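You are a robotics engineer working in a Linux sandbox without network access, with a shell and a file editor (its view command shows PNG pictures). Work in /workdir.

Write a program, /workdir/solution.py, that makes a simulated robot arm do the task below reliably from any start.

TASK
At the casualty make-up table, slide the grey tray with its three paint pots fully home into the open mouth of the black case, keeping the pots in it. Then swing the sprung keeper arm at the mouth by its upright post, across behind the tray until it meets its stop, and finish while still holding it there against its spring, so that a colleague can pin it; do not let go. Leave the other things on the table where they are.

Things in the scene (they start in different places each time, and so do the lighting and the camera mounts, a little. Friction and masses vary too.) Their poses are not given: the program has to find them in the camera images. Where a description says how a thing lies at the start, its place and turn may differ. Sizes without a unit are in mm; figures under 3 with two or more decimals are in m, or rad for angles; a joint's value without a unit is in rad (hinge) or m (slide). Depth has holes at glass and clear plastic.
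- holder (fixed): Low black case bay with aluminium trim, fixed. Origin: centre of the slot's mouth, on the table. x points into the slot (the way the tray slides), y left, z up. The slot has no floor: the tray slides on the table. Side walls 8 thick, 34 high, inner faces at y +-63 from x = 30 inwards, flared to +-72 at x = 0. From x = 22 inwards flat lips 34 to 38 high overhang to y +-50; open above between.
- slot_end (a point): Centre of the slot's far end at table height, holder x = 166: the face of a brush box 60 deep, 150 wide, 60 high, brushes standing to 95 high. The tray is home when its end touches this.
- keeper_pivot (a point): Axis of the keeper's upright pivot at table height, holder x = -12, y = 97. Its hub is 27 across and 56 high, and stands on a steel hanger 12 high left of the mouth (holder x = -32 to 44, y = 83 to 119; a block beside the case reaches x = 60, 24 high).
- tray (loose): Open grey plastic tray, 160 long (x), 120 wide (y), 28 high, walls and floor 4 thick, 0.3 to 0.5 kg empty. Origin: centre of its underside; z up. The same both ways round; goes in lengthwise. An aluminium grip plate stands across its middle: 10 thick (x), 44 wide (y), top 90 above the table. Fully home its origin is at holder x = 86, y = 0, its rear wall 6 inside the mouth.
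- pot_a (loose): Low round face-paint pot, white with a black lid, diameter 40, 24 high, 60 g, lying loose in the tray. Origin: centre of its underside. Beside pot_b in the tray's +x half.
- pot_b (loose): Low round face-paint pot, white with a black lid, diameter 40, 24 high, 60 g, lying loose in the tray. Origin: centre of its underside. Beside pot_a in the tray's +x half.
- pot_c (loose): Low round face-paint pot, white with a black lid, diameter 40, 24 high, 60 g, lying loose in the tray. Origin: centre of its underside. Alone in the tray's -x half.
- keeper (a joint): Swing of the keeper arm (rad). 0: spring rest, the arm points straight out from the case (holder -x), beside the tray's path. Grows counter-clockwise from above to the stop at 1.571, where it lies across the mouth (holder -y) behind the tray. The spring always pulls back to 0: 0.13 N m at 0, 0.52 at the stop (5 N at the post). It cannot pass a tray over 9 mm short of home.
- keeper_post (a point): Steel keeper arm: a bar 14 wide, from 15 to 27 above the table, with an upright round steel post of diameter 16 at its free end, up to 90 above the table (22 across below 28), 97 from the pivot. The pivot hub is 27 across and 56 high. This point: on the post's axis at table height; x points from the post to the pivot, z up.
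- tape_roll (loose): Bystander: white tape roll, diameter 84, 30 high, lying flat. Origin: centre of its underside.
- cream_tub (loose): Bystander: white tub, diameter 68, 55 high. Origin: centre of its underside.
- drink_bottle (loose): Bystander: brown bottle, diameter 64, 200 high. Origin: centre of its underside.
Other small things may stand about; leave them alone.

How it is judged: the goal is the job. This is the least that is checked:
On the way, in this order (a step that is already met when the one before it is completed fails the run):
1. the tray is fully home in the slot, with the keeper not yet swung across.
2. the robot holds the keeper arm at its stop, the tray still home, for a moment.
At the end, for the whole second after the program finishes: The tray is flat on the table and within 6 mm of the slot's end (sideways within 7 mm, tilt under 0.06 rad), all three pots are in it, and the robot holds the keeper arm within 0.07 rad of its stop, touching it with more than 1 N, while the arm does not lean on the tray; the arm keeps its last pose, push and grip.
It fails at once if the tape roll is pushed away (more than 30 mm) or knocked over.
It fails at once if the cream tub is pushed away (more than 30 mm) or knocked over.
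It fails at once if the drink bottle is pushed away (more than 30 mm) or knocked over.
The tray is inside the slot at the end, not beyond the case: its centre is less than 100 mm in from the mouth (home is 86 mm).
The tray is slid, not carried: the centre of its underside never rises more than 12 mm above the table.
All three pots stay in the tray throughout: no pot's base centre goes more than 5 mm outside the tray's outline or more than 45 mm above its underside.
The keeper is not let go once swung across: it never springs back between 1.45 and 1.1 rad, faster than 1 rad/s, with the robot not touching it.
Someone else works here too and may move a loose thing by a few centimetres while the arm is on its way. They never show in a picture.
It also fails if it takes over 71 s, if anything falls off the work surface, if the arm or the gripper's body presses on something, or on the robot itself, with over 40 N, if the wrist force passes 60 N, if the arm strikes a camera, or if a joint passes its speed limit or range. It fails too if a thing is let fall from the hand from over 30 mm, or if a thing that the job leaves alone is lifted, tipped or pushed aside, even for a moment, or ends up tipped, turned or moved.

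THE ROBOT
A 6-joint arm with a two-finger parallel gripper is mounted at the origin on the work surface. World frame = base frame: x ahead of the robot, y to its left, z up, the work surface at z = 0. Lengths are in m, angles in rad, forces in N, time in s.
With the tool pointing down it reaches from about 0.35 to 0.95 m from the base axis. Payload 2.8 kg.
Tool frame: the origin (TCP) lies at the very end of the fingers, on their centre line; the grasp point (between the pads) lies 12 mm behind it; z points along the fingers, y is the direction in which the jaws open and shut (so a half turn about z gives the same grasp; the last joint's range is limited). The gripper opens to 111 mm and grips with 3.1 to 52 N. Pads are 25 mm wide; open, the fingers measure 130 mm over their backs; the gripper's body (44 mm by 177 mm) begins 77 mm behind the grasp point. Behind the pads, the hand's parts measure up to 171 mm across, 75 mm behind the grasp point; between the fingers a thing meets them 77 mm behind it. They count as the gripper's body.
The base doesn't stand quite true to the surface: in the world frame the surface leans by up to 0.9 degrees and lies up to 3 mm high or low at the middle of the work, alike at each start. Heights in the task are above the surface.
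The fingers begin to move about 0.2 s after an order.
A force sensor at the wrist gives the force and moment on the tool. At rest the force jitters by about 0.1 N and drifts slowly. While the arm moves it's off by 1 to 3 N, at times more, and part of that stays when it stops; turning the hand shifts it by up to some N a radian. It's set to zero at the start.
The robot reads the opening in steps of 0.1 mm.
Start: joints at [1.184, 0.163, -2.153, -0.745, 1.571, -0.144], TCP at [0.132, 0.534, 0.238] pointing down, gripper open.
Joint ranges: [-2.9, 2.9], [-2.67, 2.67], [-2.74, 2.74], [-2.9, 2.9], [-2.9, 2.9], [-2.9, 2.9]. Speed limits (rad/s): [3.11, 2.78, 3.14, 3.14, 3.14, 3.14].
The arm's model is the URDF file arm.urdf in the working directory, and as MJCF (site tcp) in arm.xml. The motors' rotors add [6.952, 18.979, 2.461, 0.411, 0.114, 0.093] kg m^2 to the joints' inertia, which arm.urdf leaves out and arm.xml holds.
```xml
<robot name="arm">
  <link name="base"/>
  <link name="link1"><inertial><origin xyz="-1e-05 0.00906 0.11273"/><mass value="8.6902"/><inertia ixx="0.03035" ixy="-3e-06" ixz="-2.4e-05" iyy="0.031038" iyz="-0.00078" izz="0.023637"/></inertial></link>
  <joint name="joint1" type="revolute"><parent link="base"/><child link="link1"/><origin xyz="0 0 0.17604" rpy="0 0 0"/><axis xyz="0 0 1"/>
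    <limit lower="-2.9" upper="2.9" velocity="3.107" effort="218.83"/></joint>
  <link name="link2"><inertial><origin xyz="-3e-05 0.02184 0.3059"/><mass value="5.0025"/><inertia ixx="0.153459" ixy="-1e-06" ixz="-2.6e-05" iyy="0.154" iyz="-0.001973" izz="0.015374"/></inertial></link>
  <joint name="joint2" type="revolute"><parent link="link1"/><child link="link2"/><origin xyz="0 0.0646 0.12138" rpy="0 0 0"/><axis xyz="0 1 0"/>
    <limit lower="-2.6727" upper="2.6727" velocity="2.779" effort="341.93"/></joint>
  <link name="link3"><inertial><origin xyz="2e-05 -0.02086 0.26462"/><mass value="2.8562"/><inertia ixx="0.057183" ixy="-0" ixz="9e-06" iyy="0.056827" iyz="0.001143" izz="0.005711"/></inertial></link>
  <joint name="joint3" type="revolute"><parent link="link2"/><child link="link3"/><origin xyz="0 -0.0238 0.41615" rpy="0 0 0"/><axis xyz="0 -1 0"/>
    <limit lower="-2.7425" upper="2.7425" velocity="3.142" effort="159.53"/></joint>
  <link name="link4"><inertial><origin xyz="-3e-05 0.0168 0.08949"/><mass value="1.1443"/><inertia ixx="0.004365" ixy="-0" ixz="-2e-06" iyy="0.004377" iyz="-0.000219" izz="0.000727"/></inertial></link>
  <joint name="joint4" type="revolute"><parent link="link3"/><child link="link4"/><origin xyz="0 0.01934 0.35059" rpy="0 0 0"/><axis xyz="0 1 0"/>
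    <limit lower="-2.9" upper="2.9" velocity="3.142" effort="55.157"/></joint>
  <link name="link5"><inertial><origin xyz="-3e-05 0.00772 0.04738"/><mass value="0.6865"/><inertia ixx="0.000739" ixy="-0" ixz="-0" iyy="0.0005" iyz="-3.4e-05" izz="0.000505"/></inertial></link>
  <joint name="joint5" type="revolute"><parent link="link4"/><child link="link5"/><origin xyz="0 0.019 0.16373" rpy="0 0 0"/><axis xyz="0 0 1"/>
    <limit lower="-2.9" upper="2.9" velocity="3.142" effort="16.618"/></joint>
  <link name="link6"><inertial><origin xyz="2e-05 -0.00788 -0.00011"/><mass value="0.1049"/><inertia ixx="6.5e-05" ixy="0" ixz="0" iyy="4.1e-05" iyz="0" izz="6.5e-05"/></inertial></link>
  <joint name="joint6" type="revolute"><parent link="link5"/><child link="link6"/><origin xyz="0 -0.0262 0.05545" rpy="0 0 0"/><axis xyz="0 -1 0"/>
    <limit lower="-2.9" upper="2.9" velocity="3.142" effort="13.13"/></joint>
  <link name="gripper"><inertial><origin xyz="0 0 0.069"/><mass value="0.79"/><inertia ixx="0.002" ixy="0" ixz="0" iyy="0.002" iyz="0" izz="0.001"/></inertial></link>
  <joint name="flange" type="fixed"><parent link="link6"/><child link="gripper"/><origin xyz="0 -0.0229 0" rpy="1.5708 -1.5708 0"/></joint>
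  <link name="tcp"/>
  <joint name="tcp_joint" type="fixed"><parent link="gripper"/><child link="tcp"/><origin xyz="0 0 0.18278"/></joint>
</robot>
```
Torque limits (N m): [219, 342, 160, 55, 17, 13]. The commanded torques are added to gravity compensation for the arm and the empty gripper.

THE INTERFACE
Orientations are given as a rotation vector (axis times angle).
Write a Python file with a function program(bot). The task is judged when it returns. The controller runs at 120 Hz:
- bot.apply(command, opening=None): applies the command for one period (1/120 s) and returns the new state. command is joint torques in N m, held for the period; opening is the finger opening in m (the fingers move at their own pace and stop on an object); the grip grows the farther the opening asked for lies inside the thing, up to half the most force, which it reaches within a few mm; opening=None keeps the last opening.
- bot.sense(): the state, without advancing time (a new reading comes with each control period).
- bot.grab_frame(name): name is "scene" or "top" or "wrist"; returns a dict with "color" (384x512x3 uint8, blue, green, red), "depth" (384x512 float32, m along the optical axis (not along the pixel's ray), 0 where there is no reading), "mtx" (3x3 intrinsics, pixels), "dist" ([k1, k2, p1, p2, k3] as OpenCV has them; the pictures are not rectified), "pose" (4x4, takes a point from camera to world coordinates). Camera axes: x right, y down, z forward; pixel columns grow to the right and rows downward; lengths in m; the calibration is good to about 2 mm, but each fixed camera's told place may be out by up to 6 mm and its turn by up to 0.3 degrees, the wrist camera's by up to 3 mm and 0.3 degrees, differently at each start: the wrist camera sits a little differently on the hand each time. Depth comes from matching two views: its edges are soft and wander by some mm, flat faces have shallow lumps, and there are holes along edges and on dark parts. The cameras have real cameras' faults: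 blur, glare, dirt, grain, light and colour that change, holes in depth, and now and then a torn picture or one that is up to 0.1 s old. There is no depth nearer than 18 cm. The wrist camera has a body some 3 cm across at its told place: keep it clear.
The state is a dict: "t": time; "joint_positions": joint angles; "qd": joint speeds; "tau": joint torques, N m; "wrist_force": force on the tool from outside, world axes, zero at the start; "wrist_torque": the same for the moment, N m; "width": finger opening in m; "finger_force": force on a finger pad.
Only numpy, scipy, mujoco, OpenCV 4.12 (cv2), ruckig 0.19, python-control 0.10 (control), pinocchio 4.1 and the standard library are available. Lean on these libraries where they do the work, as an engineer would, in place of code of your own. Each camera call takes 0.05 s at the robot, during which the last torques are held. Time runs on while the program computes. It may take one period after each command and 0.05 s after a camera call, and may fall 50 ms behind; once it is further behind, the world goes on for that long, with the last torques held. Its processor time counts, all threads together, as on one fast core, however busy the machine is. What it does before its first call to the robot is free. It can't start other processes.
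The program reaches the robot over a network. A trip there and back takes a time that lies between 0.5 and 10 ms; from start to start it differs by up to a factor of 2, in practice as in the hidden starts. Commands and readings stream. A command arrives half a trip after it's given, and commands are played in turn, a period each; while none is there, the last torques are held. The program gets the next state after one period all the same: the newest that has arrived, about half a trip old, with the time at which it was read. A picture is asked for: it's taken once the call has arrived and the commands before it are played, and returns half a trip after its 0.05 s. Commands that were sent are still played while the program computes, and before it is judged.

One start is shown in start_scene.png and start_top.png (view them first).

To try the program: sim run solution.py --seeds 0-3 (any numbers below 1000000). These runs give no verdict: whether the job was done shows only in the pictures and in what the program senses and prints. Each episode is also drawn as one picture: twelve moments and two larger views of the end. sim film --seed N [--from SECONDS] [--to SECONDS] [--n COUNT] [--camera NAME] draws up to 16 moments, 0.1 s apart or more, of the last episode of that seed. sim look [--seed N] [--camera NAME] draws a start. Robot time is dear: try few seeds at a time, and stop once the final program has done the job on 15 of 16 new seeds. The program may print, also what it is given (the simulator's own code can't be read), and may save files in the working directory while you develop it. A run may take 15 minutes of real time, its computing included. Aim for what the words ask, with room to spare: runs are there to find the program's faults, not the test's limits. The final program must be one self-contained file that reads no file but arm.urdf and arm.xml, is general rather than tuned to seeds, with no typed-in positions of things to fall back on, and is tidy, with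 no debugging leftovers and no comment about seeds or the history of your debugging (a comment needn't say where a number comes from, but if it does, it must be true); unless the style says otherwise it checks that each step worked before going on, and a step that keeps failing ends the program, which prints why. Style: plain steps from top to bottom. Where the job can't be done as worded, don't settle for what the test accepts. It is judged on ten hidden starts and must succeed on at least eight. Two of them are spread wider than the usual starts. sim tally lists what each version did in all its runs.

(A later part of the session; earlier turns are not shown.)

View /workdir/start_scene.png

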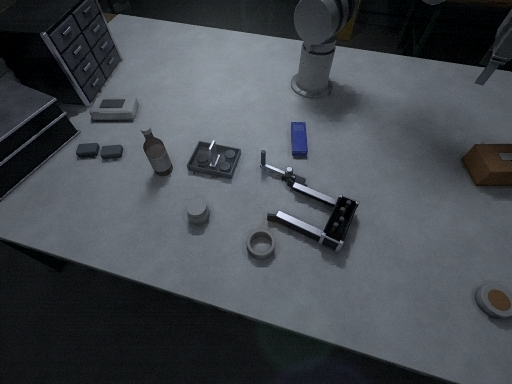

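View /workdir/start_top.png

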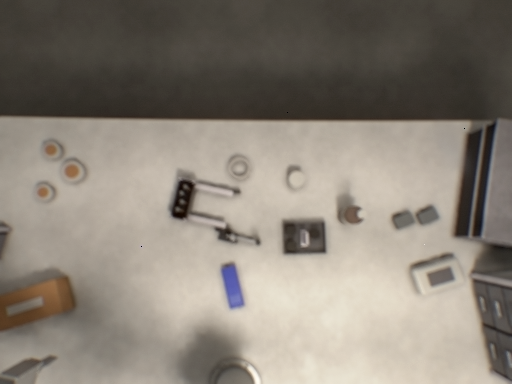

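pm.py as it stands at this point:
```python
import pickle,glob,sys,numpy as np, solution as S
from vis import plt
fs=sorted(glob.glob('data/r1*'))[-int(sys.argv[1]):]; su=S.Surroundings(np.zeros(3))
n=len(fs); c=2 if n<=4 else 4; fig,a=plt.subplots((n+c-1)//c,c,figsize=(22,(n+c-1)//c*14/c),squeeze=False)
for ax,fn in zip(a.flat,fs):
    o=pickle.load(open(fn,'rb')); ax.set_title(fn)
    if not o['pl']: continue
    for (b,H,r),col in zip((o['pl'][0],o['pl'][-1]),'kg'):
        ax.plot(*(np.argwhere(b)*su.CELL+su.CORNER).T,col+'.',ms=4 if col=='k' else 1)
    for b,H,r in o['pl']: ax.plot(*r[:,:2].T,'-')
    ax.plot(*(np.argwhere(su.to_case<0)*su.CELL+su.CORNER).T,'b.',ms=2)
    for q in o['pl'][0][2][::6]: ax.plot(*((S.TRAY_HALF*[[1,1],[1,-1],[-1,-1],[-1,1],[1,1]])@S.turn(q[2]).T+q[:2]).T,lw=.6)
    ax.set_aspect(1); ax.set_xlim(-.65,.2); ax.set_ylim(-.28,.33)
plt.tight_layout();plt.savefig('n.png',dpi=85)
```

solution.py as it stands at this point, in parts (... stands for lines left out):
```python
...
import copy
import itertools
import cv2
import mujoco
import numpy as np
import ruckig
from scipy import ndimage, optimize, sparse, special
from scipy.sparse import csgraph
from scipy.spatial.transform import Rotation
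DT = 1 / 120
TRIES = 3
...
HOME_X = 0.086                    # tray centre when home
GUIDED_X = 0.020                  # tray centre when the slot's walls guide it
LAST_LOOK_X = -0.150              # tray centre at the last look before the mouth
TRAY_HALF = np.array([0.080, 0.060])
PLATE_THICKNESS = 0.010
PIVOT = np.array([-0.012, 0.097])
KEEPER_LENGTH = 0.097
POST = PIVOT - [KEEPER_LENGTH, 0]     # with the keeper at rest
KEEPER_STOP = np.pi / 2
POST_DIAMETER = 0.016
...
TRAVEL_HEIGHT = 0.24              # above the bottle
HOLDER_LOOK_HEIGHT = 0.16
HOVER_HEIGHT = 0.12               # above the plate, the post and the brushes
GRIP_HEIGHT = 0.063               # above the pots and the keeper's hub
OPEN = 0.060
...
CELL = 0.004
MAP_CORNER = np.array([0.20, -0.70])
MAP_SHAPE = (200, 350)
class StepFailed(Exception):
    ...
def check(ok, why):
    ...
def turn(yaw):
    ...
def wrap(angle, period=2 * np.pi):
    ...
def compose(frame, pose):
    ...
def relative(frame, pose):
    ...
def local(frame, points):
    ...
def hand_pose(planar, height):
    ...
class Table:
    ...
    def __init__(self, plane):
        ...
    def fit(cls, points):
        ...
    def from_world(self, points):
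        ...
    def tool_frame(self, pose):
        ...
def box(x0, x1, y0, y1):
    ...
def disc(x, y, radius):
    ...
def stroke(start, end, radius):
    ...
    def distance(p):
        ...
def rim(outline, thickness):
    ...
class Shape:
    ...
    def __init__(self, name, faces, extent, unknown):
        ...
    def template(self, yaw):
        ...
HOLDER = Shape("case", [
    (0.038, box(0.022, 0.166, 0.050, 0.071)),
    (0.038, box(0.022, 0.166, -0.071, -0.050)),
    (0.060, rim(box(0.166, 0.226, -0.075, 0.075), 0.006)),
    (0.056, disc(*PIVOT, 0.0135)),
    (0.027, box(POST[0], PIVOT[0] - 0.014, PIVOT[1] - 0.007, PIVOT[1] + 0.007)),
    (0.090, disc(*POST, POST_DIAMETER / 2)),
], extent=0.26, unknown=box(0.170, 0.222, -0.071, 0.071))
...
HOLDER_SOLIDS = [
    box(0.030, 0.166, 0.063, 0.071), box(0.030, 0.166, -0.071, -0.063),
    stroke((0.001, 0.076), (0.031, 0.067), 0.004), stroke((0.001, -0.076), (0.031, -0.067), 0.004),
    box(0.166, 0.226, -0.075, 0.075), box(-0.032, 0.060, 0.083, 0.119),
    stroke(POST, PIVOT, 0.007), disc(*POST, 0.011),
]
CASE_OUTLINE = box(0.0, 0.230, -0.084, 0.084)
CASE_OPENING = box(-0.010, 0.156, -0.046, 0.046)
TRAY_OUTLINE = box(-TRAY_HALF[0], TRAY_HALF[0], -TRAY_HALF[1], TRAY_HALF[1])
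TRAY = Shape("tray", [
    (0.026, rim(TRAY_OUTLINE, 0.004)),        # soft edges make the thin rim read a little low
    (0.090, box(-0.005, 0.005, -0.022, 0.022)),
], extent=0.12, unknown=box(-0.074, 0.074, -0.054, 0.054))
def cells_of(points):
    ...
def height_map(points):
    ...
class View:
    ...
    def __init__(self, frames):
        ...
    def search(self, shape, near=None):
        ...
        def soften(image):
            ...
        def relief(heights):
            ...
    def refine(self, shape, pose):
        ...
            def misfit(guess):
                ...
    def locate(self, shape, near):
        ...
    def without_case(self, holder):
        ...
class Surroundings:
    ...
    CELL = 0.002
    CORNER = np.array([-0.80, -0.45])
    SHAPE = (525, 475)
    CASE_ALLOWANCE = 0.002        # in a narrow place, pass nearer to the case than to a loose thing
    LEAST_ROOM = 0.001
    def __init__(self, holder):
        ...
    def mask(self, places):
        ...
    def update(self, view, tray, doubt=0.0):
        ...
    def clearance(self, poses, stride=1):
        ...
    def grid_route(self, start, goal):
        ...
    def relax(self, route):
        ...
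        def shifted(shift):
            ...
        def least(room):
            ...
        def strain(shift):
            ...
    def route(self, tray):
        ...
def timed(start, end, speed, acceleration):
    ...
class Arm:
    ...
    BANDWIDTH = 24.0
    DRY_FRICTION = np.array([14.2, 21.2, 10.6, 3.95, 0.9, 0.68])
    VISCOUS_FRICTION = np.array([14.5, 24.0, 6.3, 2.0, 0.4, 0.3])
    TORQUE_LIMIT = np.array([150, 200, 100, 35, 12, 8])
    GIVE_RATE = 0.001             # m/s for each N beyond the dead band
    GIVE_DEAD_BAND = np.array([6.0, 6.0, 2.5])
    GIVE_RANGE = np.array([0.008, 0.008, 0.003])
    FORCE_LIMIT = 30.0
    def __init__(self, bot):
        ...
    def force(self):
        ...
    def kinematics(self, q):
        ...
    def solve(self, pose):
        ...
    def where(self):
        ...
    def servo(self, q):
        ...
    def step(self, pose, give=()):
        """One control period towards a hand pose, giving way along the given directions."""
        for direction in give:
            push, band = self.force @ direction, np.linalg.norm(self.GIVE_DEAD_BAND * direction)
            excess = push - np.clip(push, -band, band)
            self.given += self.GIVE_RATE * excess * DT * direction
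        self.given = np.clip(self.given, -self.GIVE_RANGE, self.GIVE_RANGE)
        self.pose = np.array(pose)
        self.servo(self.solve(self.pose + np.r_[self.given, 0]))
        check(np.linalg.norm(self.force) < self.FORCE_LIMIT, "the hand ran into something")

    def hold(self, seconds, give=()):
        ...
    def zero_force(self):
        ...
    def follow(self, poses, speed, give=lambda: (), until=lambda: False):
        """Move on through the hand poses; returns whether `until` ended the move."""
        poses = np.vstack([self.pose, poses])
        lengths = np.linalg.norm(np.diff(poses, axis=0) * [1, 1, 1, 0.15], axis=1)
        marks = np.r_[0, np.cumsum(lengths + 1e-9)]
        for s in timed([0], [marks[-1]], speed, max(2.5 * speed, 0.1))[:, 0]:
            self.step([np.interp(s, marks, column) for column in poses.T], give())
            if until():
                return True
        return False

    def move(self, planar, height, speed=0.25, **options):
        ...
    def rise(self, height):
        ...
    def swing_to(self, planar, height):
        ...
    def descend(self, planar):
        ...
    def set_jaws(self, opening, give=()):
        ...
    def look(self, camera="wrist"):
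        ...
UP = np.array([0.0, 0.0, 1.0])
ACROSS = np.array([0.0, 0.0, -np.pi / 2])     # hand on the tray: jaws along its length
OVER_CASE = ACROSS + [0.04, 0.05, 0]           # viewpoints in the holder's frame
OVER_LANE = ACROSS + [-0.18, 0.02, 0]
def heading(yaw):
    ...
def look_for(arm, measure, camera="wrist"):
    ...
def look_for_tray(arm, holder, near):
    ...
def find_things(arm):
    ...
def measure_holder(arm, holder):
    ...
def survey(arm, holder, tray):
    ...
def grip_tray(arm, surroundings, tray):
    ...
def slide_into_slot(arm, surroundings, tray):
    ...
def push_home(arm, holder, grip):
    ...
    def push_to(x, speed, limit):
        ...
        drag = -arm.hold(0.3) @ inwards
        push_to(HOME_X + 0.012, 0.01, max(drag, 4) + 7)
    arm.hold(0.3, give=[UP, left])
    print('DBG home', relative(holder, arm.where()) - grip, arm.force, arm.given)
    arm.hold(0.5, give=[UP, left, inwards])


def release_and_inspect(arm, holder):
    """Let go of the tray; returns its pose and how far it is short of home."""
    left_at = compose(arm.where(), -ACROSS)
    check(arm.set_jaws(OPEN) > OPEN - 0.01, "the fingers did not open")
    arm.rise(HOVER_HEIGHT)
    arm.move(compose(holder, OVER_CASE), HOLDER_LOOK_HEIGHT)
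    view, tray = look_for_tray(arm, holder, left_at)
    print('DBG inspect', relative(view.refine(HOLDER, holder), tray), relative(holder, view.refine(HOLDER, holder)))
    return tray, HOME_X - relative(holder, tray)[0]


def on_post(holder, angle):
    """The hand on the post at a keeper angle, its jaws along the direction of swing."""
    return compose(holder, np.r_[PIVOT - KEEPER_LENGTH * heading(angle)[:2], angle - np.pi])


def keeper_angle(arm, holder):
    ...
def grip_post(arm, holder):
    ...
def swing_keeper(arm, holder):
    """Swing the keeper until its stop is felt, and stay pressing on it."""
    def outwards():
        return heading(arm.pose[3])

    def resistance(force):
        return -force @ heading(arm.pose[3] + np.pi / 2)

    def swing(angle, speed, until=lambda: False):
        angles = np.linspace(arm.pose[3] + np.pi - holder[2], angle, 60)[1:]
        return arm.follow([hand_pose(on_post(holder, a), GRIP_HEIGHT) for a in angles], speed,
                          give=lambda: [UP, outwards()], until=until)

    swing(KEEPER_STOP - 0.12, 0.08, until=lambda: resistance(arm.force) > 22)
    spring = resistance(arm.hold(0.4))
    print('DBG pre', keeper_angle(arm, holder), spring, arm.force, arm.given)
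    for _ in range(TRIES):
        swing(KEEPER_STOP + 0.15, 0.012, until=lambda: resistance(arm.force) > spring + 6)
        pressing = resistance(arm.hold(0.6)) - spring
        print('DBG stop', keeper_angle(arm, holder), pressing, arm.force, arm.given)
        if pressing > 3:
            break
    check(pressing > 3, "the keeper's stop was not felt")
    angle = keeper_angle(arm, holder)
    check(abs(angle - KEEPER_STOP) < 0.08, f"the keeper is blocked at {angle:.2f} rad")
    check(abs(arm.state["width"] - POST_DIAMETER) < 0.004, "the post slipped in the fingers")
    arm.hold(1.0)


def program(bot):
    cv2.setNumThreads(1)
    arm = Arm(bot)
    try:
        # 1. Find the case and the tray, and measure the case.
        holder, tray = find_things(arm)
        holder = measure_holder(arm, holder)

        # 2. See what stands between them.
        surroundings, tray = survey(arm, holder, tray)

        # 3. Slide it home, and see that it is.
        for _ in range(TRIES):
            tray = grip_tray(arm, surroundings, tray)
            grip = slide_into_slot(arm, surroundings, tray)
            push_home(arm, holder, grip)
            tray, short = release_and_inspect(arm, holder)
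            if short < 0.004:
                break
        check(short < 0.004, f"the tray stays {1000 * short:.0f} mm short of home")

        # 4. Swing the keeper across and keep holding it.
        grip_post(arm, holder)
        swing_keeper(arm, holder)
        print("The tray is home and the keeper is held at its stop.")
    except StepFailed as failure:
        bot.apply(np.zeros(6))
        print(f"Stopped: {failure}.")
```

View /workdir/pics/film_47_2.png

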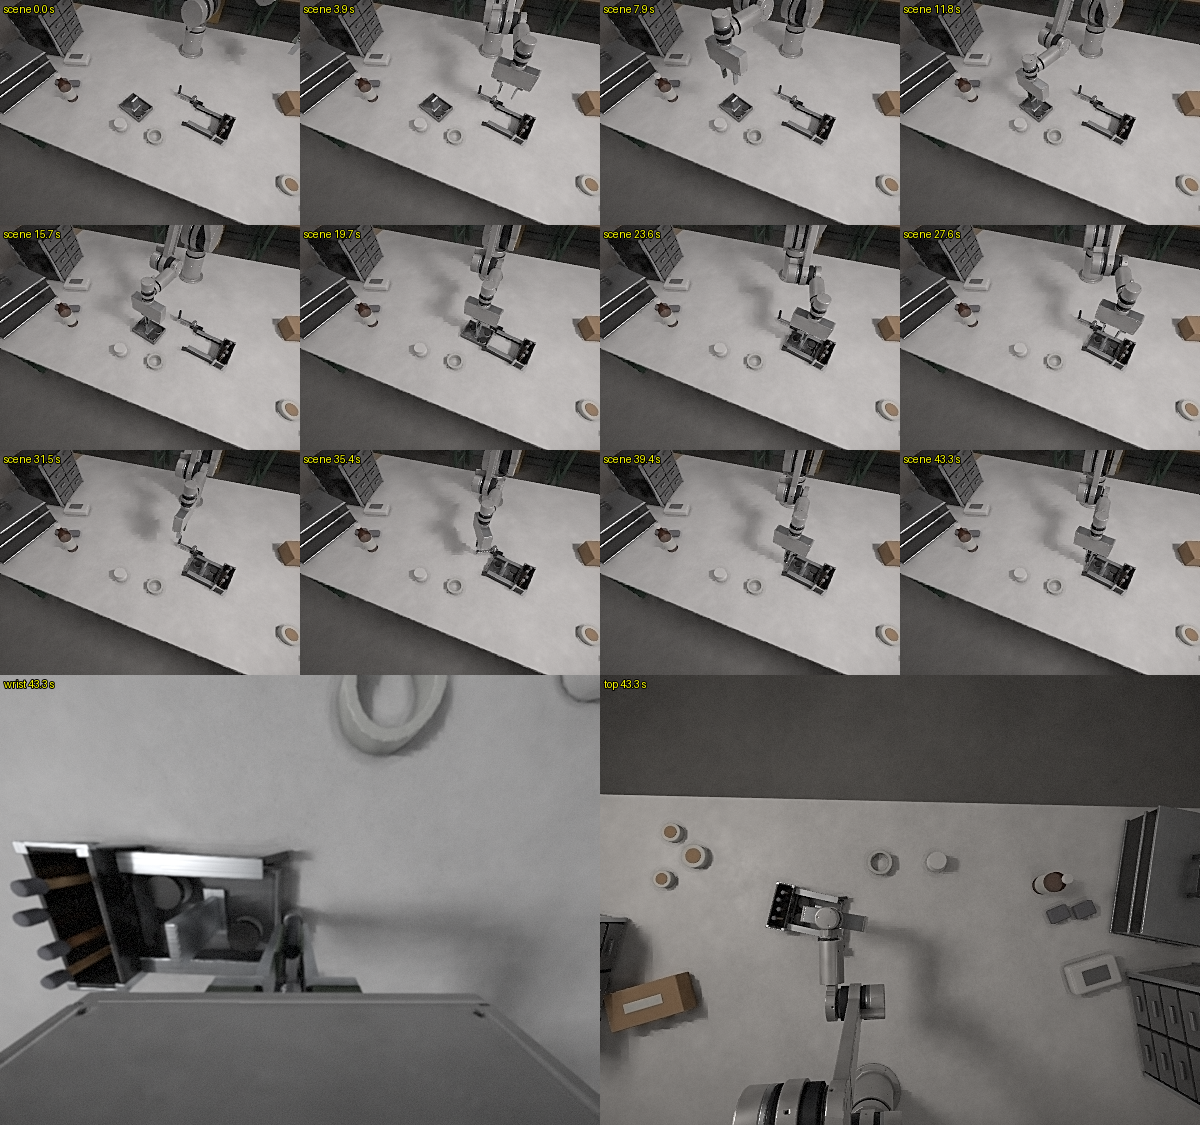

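```bash
cd /workdir; python - <<'E'
s=open('solution.py').read()
def cut(a,b,new):
    global s
    i=s.index(a); j=s.index(b,i); s=s[:i]+new+s[j:]
def rep(a,b):
    global s
    assert a in s,a
    s=s.replace(a,b)
rep('''        check(np.linalg.norm(self.force) < self.FORCE_LIMIT, "the hand ran into something")\n''','')
rep('''            if until():
                return True
''','''            if until():
                return True
            check(np.linalg.norm(self.force) < self.FORCE_LIMIT, "the hand ran into something")
''')
cut("def release_and_inspect","def on_post",'''def let_go(arm, height):
    """Open the fingers and rise; returns where the tray was left."""
    tray = compose(arm.where(), -ACROSS)
    check(arm.set_jaws(OPEN) > OPEN - 0.01, "the fingers did not open")
    arm.rise(height)
    return tray


def inspect(arm, holder, tray):
    """The tray's pose in the slot, and how far it is short of home."""
    arm.move(compose(holder, OVER_CASE), HOLDER_LOOK_HEIGHT)
    view, tray = look_for_tray(arm, holder, tray)
    print('DBG inspect', relative(holder, tray))
    return tray, HOME_X - relative(holder, tray)[0]


''')
cut("        # 2. See","        print(\"The tray is home",'''        # 2. Map what stands around, grip the tray and slide it into the slot.
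        for tries_left in reversed(range(2)):
            surroundings, tray = survey(arm, holder, tray)
            tray = grip_tray(arm, surroundings, tray)
            try:
                grip = slide_into_slot(arm, surroundings, tray)
                break
            except StepFailed:
                tray = let_go(arm, TRAVEL_HEIGHT)
                if not tries_left:
                    raise

        # 3. Push it home, let go, and see that it is home.
        for tries_left in reversed(range(2)):
            push_home(arm, holder, grip)
            tray, short = inspect(arm, holder, let_go(arm, HOVER_HEIGHT))
            if short < 0.003:
                break
            check(tries_left, f"the tray stays {1000 * short:.0f} mm short of home")
            grip = slide_into_slot(arm, surroundings, grip_tray(arm, surroundings, tray))

        # 4. Swing the keeper across and keep holding it. The jaws centred the plate, so the
        #    offset seen along them is the camera's own error, and the case is corrected by it.
        holder = compose(holder, np.array([grip[0], 0, 0]))
        grip_post(arm, holder)
        swing_keeper(arm, holder)
''')
rep("abs(angle - KEEPER_STOP) < 0.08","abs(angle - KEEPER_STOP) < 0.06")
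open('solution.py','w').write(s)
h=open('hook.txt').read()
h=h.replace("    finally:\n","    finally:\n        View([bot.grab_frame('top') for _ in range(3)])\n")
h=h.replace("if n=='search': print(f'{t:.1f} search',a[1].name,r,'%.2f'%a[0].score)","if n=='search': print('[%.2f]'%a[0].score,end=' ')")
open('hook.txt','w').write(h)
E
cat > mv.py <<'E'
import pickle,glob,sys,numpy as np, solution as S
from scipy import ndimage
np.set_printoptions(precision=1,suppress=True)
for fn in sorted(glob.glob('data/r1*'))[-int(sys.argv[1]):]:
    o=pickle.load(open(fn,'rb')); A,B=S.View(o['fr'][0]),S.View(o['fr'][-1]); H=A.search(S.HOLDER)
    m=np.nan_to_num(S.height_map(A.points))>.012; l,n=ndimage.label(ndimage.binary_closing(m)); out=[]
    for i in range(1,n+1):
        c=np.argwhere(l==i)*S.CELL+S.MAP_CORNER; ctr=c.mean(0); r=np.linalg.norm(c-ctr,axis=1).max(); p=S.local(H,ctr)
        if len(c)<30 or r>.095 or not(-.62<p[0]<0 and abs(p[1])<.3) : continue
        def cen(v):
            P=v.points; k=(np.linalg.norm(P[:,:2]-ctr,axis=1)<r+.012)&(P[:,2]>.01); w=P[k,2].clip(0,.025)-.01; return (P[k,:2]*w[:,None]).sum(0)/w.sum(),k.sum()
        (a,na),(b,nb)=cen(A),cen(B)
        out.append(f'({p[0]*1e3:.0f},{p[1]*1e3:.0f}) r{r*1e3:.0f}: '+(f'{np.linalg.norm(a-b)*1e3:.1f}' if abs(nb/na-1)<.15 else f'n{nb/na:.2f}'))
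    L=o['log']; print(fn,'; '.join(out))
E
cat solution.py hook.txt > dev.py; for s in 14 36 22 25; do sim run dev.py --seeds $s-$s; done; python mv.py 4 2>/dev/null; python pm.py 4
```

View /workdir/n.png

```text
seed 14: ran (46.75 s, 1.98 s of it while the program computed)
  peaks (forces smoothed over 0.04 s; joint_speed as a share of its limit): {'wrist_N': 17.05, 'joint_speed': 0.37}
  printed:
    [0.91] [0.89] [0.90] 3.7 refine case [0.6774 0.1404 1.7519]
    [0.91] 7.7 refine tray [ 0.4737 -0.1492  1.7423]
    [0.89] 9.6 refine tray [ 0.4738 -0.1494  1.7436]
    [0.77] 12.1 refine tray [ 0.4738 -0.1494  1.7438]
    12.5 set_jaws 0.00986
    13.7 refine tray [ 0.4741 -0.1506  1.7451]
    DBG room 0.10382419560576792 0.0037315148383710917 [-0.0244  0.0056 -0.0824]
    13.7 plan 77 [-0.2497  0.2524 -0.0068]
    16.5 refine tray [ 0.5926 -0.13    1.7536]
    DBG room 0.05272636683404644 0.0037287481721441033 [-0.0244  0.0056 -0.082 ]
    16.5 plan 57 [-0.2508  0.1321  0.0017]
    19.3 refine tray [ 0.689 -0.057  1.705]
    DBG room 0.008301033200168041 0.0036239427040505433 [-0.0311  0.0079 -0.112 ]
    19.3 plan 37 [-0.1963  0.0241 -0.0469]
    20.9 refine tray [ 0.6834 -0.0143  1.7057]
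    DBG room 0.008042367285796825 0.003619460819650905 [-0.031   0.008  -0.1131]
    21.0 plan 30 [-0.1532  0.022  -0.0462]
    13.2 slide_into_slot [ 0.0012  0.     -1.5716]
    DBG home [ 0.0865 -0.0001 -0.0005] [  2.6656 -13.9969   1.8232] [-0.     -0.     -0.0008]
    25.6 push_home None
    29.6 set_jaws 0.059972
    [0.91] 32.6 refine tray [0.6618 0.2253 1.7477]
    DBG inspect [ 0.0863  0.0001 -0.0042]
    36.6 set_jaws 0.015544
    DBG pre 1.447023356726308 4.800510214941739 [ 6.316  -4.4123 -2.2132] [ 0.0007  0.     -0.0005]
    DBG stop 1.5833401705977292 7.795721299865577 [  8.7183 -12.0763   1.5151] [ 0.0007  0.0001 -0.0005]
    37.4 swing_keeper None
    The tray is home and the keeper is held at its stop.
    data/r179921580557.pkl
seed 14 drawn, picture: /workdir/pics/film_48_14.png
1 run
seed 36: ran (46.0 s, 2.12 s of it while the program computed)
  peaks (forces smoothed over 0.04 s; joint_speed as a share of its limit): {'wrist_N': 15.98, 'joint_speed': 0.37}
  printed:
    [0.92] [0.90] [0.88] 4.1 refine case [0.6699 0.0647 1.5262]
    [0.89] 8.0 refine tray [ 0.4505 -0.1381  1.8706]
    [0.90] 10.0 refine tray [ 0.45   -0.1384  1.8729]
    [0.78] 12.4 refine tray [ 0.4497 -0.1385  1.8715]
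    12.8 set_jaws 0.00986
    14.1 refine tray [ 0.4502 -0.1398  1.8754]
    DBG room 0.07355888217907783 0.0027629187672829777 [-0.015   0.0074 -0.1193]
    14.1 plan 69 [-0.2141  0.2104  0.3492]
    17.3 refine tray [ 0.5694 -0.17    1.6464]
    DBG room 0.040814159698734954 0.002290321076887551 [-0.1845  0.0218  0.044 ]
    17.3 plan 49 [-0.2389  0.09    0.1202]
    20.3 refine tray [ 0.6371 -0.0886  1.4948]
    DBG room 0.003082283256829953 0.0026309753953672366 [-0.0108  0.0063 -0.1037]
    20.3 plan 30 [-0.1546  0.026  -0.0314]
    13.7 slide_into_slot [ 0.0017 -0.0002 -1.5735]
    DBG home [ 0.0869 -0.0003 -0.0005] [ -3.3597 -11.7809   3.106 ] [-0.      0.     -0.0013]
    24.8 push_home None
    28.9 set_jaws 0.059972
    [0.93] 31.9 refine tray [0.6743 0.1514 1.5255]
    DBG inspect [ 0.0868 -0.0005 -0.0008]
    36.0 set_jaws 0.015544
    DBG pre 1.456687431779126 4.597821445341006 [-2.8616 -4.1918 -1.768 ] [-0.0007  0.0009 -0.0009]
    DBG stop 1.5850835227111706 6.059818711595175 [ -4.7449 -10.5003   3.7572] [-0.0007  0.0009 -0.0008]
    36.7 swing_keeper None
    The tray is home and the keeper is held at its stop.
    data/r179921588678.pkl
seed 36 drawn, picture: /workdir/pics/film_49_36.png
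1 run
seed 22: ran (41.85 s, 1.58 s of it while the program computed)
  peaks (forces smoothed over 0.04 s; joint_speed as a share of its limit): {'wrist_N': 18.32, 'joint_speed': 0.36}
  printed:
    [0.89] [0.91] [0.89] 3.9 refine case [0.6277 0.1395 1.6535]
    [0.89] 7.6 refine tray [ 0.6232 -0.1379  1.8446]
    [0.89] 9.4 refine tray [ 0.6229 -0.1378  1.8437]
    [0.77] 11.9 refine tray [ 0.6227 -0.1378  1.8436]
    12.3 set_jaws 0.00986
    13.5 refine tray [ 0.623  -0.1387  1.8478]
    DBG room 0.029384999569760106 0.004793715436103137 [-0.034  -0.0012  0.015 ]
    13.5 plan 50 [-0.2769  0.0276  0.1944]
    16.3 refine tray [ 0.6391 -0.0145  1.6519]
    DBG room 0.02680400310400579 0.004793783474335679 [-0.034  -0.0012  0.015 ]
    16.3 plan 30 [-0.1544  0.0013 -0.0016]
    13.1 slide_into_slot [ 0.0009 -0.0001 -1.5757]
    DBG home [ 0.087  -0.0001 -0.001 ] [  3.4355 -11.1842   0.7197] [0.     0.     0.0007]
    20.6 push_home None
    24.7 set_jaws 0.059972
    [0.92] 27.8 refine tray [0.6199 0.226  1.6439]
    DBG inspect [ 0.0869  0.0006 -0.0095]
    31.8 set_jaws 0.015544
    DBG pre 1.4520833496780141 2.7848345075376217 [ 6.7595 -3.      3.1995] [ 0.0005  0.0003 -0.0006]
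    DBG stop 1.5877589874350457 7.227541189996804 [ 5.7359 -9.8173  2.651 ] [ 0.0008  0.0003 -0.0003]
    32.5 swing_keeper None
    The tray is home and the keeper is held at its stop.
    data/r179921595675.pkl
seed 22 drawn, picture: /workdir/pics/film_50_22.png
1 run
seed 25: ran (44.94 s, 1.93 s of it while the program computed)
  peaks (forces smoothed over 0.04 s; joint_speed as a share of its limit): {'wrist_N': 15.61, 'joint_speed': 0.36}
  printed:
    [0.89] [0.89] [0.89] 4.3 refine case [ 0.6668 -0.0419  1.509 ]
    [0.90] 8.2 refine tray [ 0.5544 -0.3684  1.8007]
    [0.89] 10.0 refine tray [ 0.5543 -0.3688  1.8006]
    [0.77] 12.6 refine tray [ 0.5541 -0.369   1.7995]
    12.9 set_jaws 0.00986
    14.1 refine tray [ 0.5537 -0.3675  1.8023]
    DBG room 0.07209656805318072 0.0028284271247461905 [0.02 0.   0.  ]
    14.1 plan 60 [-0.3319  0.0928  0.2933]
    17.4 refine tray [ 0.6297 -0.2543  1.4116]
    DBG room 0.019975462262970096 0.004780534578016225 [-0.034  -0.0013  0.016 ]
    17.4 plan 40 [-0.2142  0.0239 -0.0974]
    19.4 refine tray [ 0.6509 -0.1964  1.4644]
    DBG room 0.01841557314391031 0.004783061386224868 [-0.034  -0.0013  0.0159]
    19.4 plan 30 [-0.1551  0.0064 -0.0446]
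    13.7 slide_into_slot [-0.0013 -0.0003 -1.573 ]
    DBG home [ 0.0867 -0.0001 -0.0014] [  3.5176 -13.6746   2.0272] [ 0.      0.     -0.0013]
    23.7 push_home None
    27.8 set_jaws 0.059972
    [0.93] 30.8 refine tray [0.6722 0.0446 1.5117]
    DBG inspect [ 0.0867 -0.      0.0027]
    34.8 set_jaws 0.015544
    DBG pre 1.4492381917492785 3.382017216315364 [ 4.943  -4.3379 -0.6677] [ 0.0008 -0.0001 -0.0007]
    DBG stop 1.5868073249171022 8.457676257138345 [  2.0428 -12.847   -0.4074] [ 0.0008 -0.0001 -0.0007]
    35.6 swing_keeper None
    The tray is home and the keeper is held at its stop.
    data/r179921603908.pkl
seed 25 drawn, picture: /workdir/pics/film_51_25.png
1 run
data/r179921580557.pkl (-310,235) r90: n0.00; (-275,251) r41: n0.00; (-205,224) r35: n0.00; (-593,270) r54: 2.2; (-611,283) r29: 1.8; (-124,-91) r47: 1.0; (-360,-50) r42: 0.3
data/r179921588678.pkl (-215,221) r34: n0.00; (-263,189) r31: n0.00; (-473,89) r37: 0.5; (-498,87) r19: 1.9; (-372,-61) r39: 0.7; (-122,-79) r46: 3.0
data/r179921595675.pkl (-98,291) r81: n0.39; (-240,80) r46: n0.00; (-351,20) r63: n0.29; (-292,29) r38: n0.00; (-227,10) r62: n0.00; (-426,39) r22: 0.3; (-429,-66) r38: 0.2; (-184,-126) r45: 0.6
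data/r179921603908.pkl (-357,100) r37: n0.00; (-270,83) r47: n0.00; (-591,42) r42: 0.8; (-323,-59) r20: 1.0; (-162,-105) r37: 1.0; (-11,-165) r48: 1.3
```

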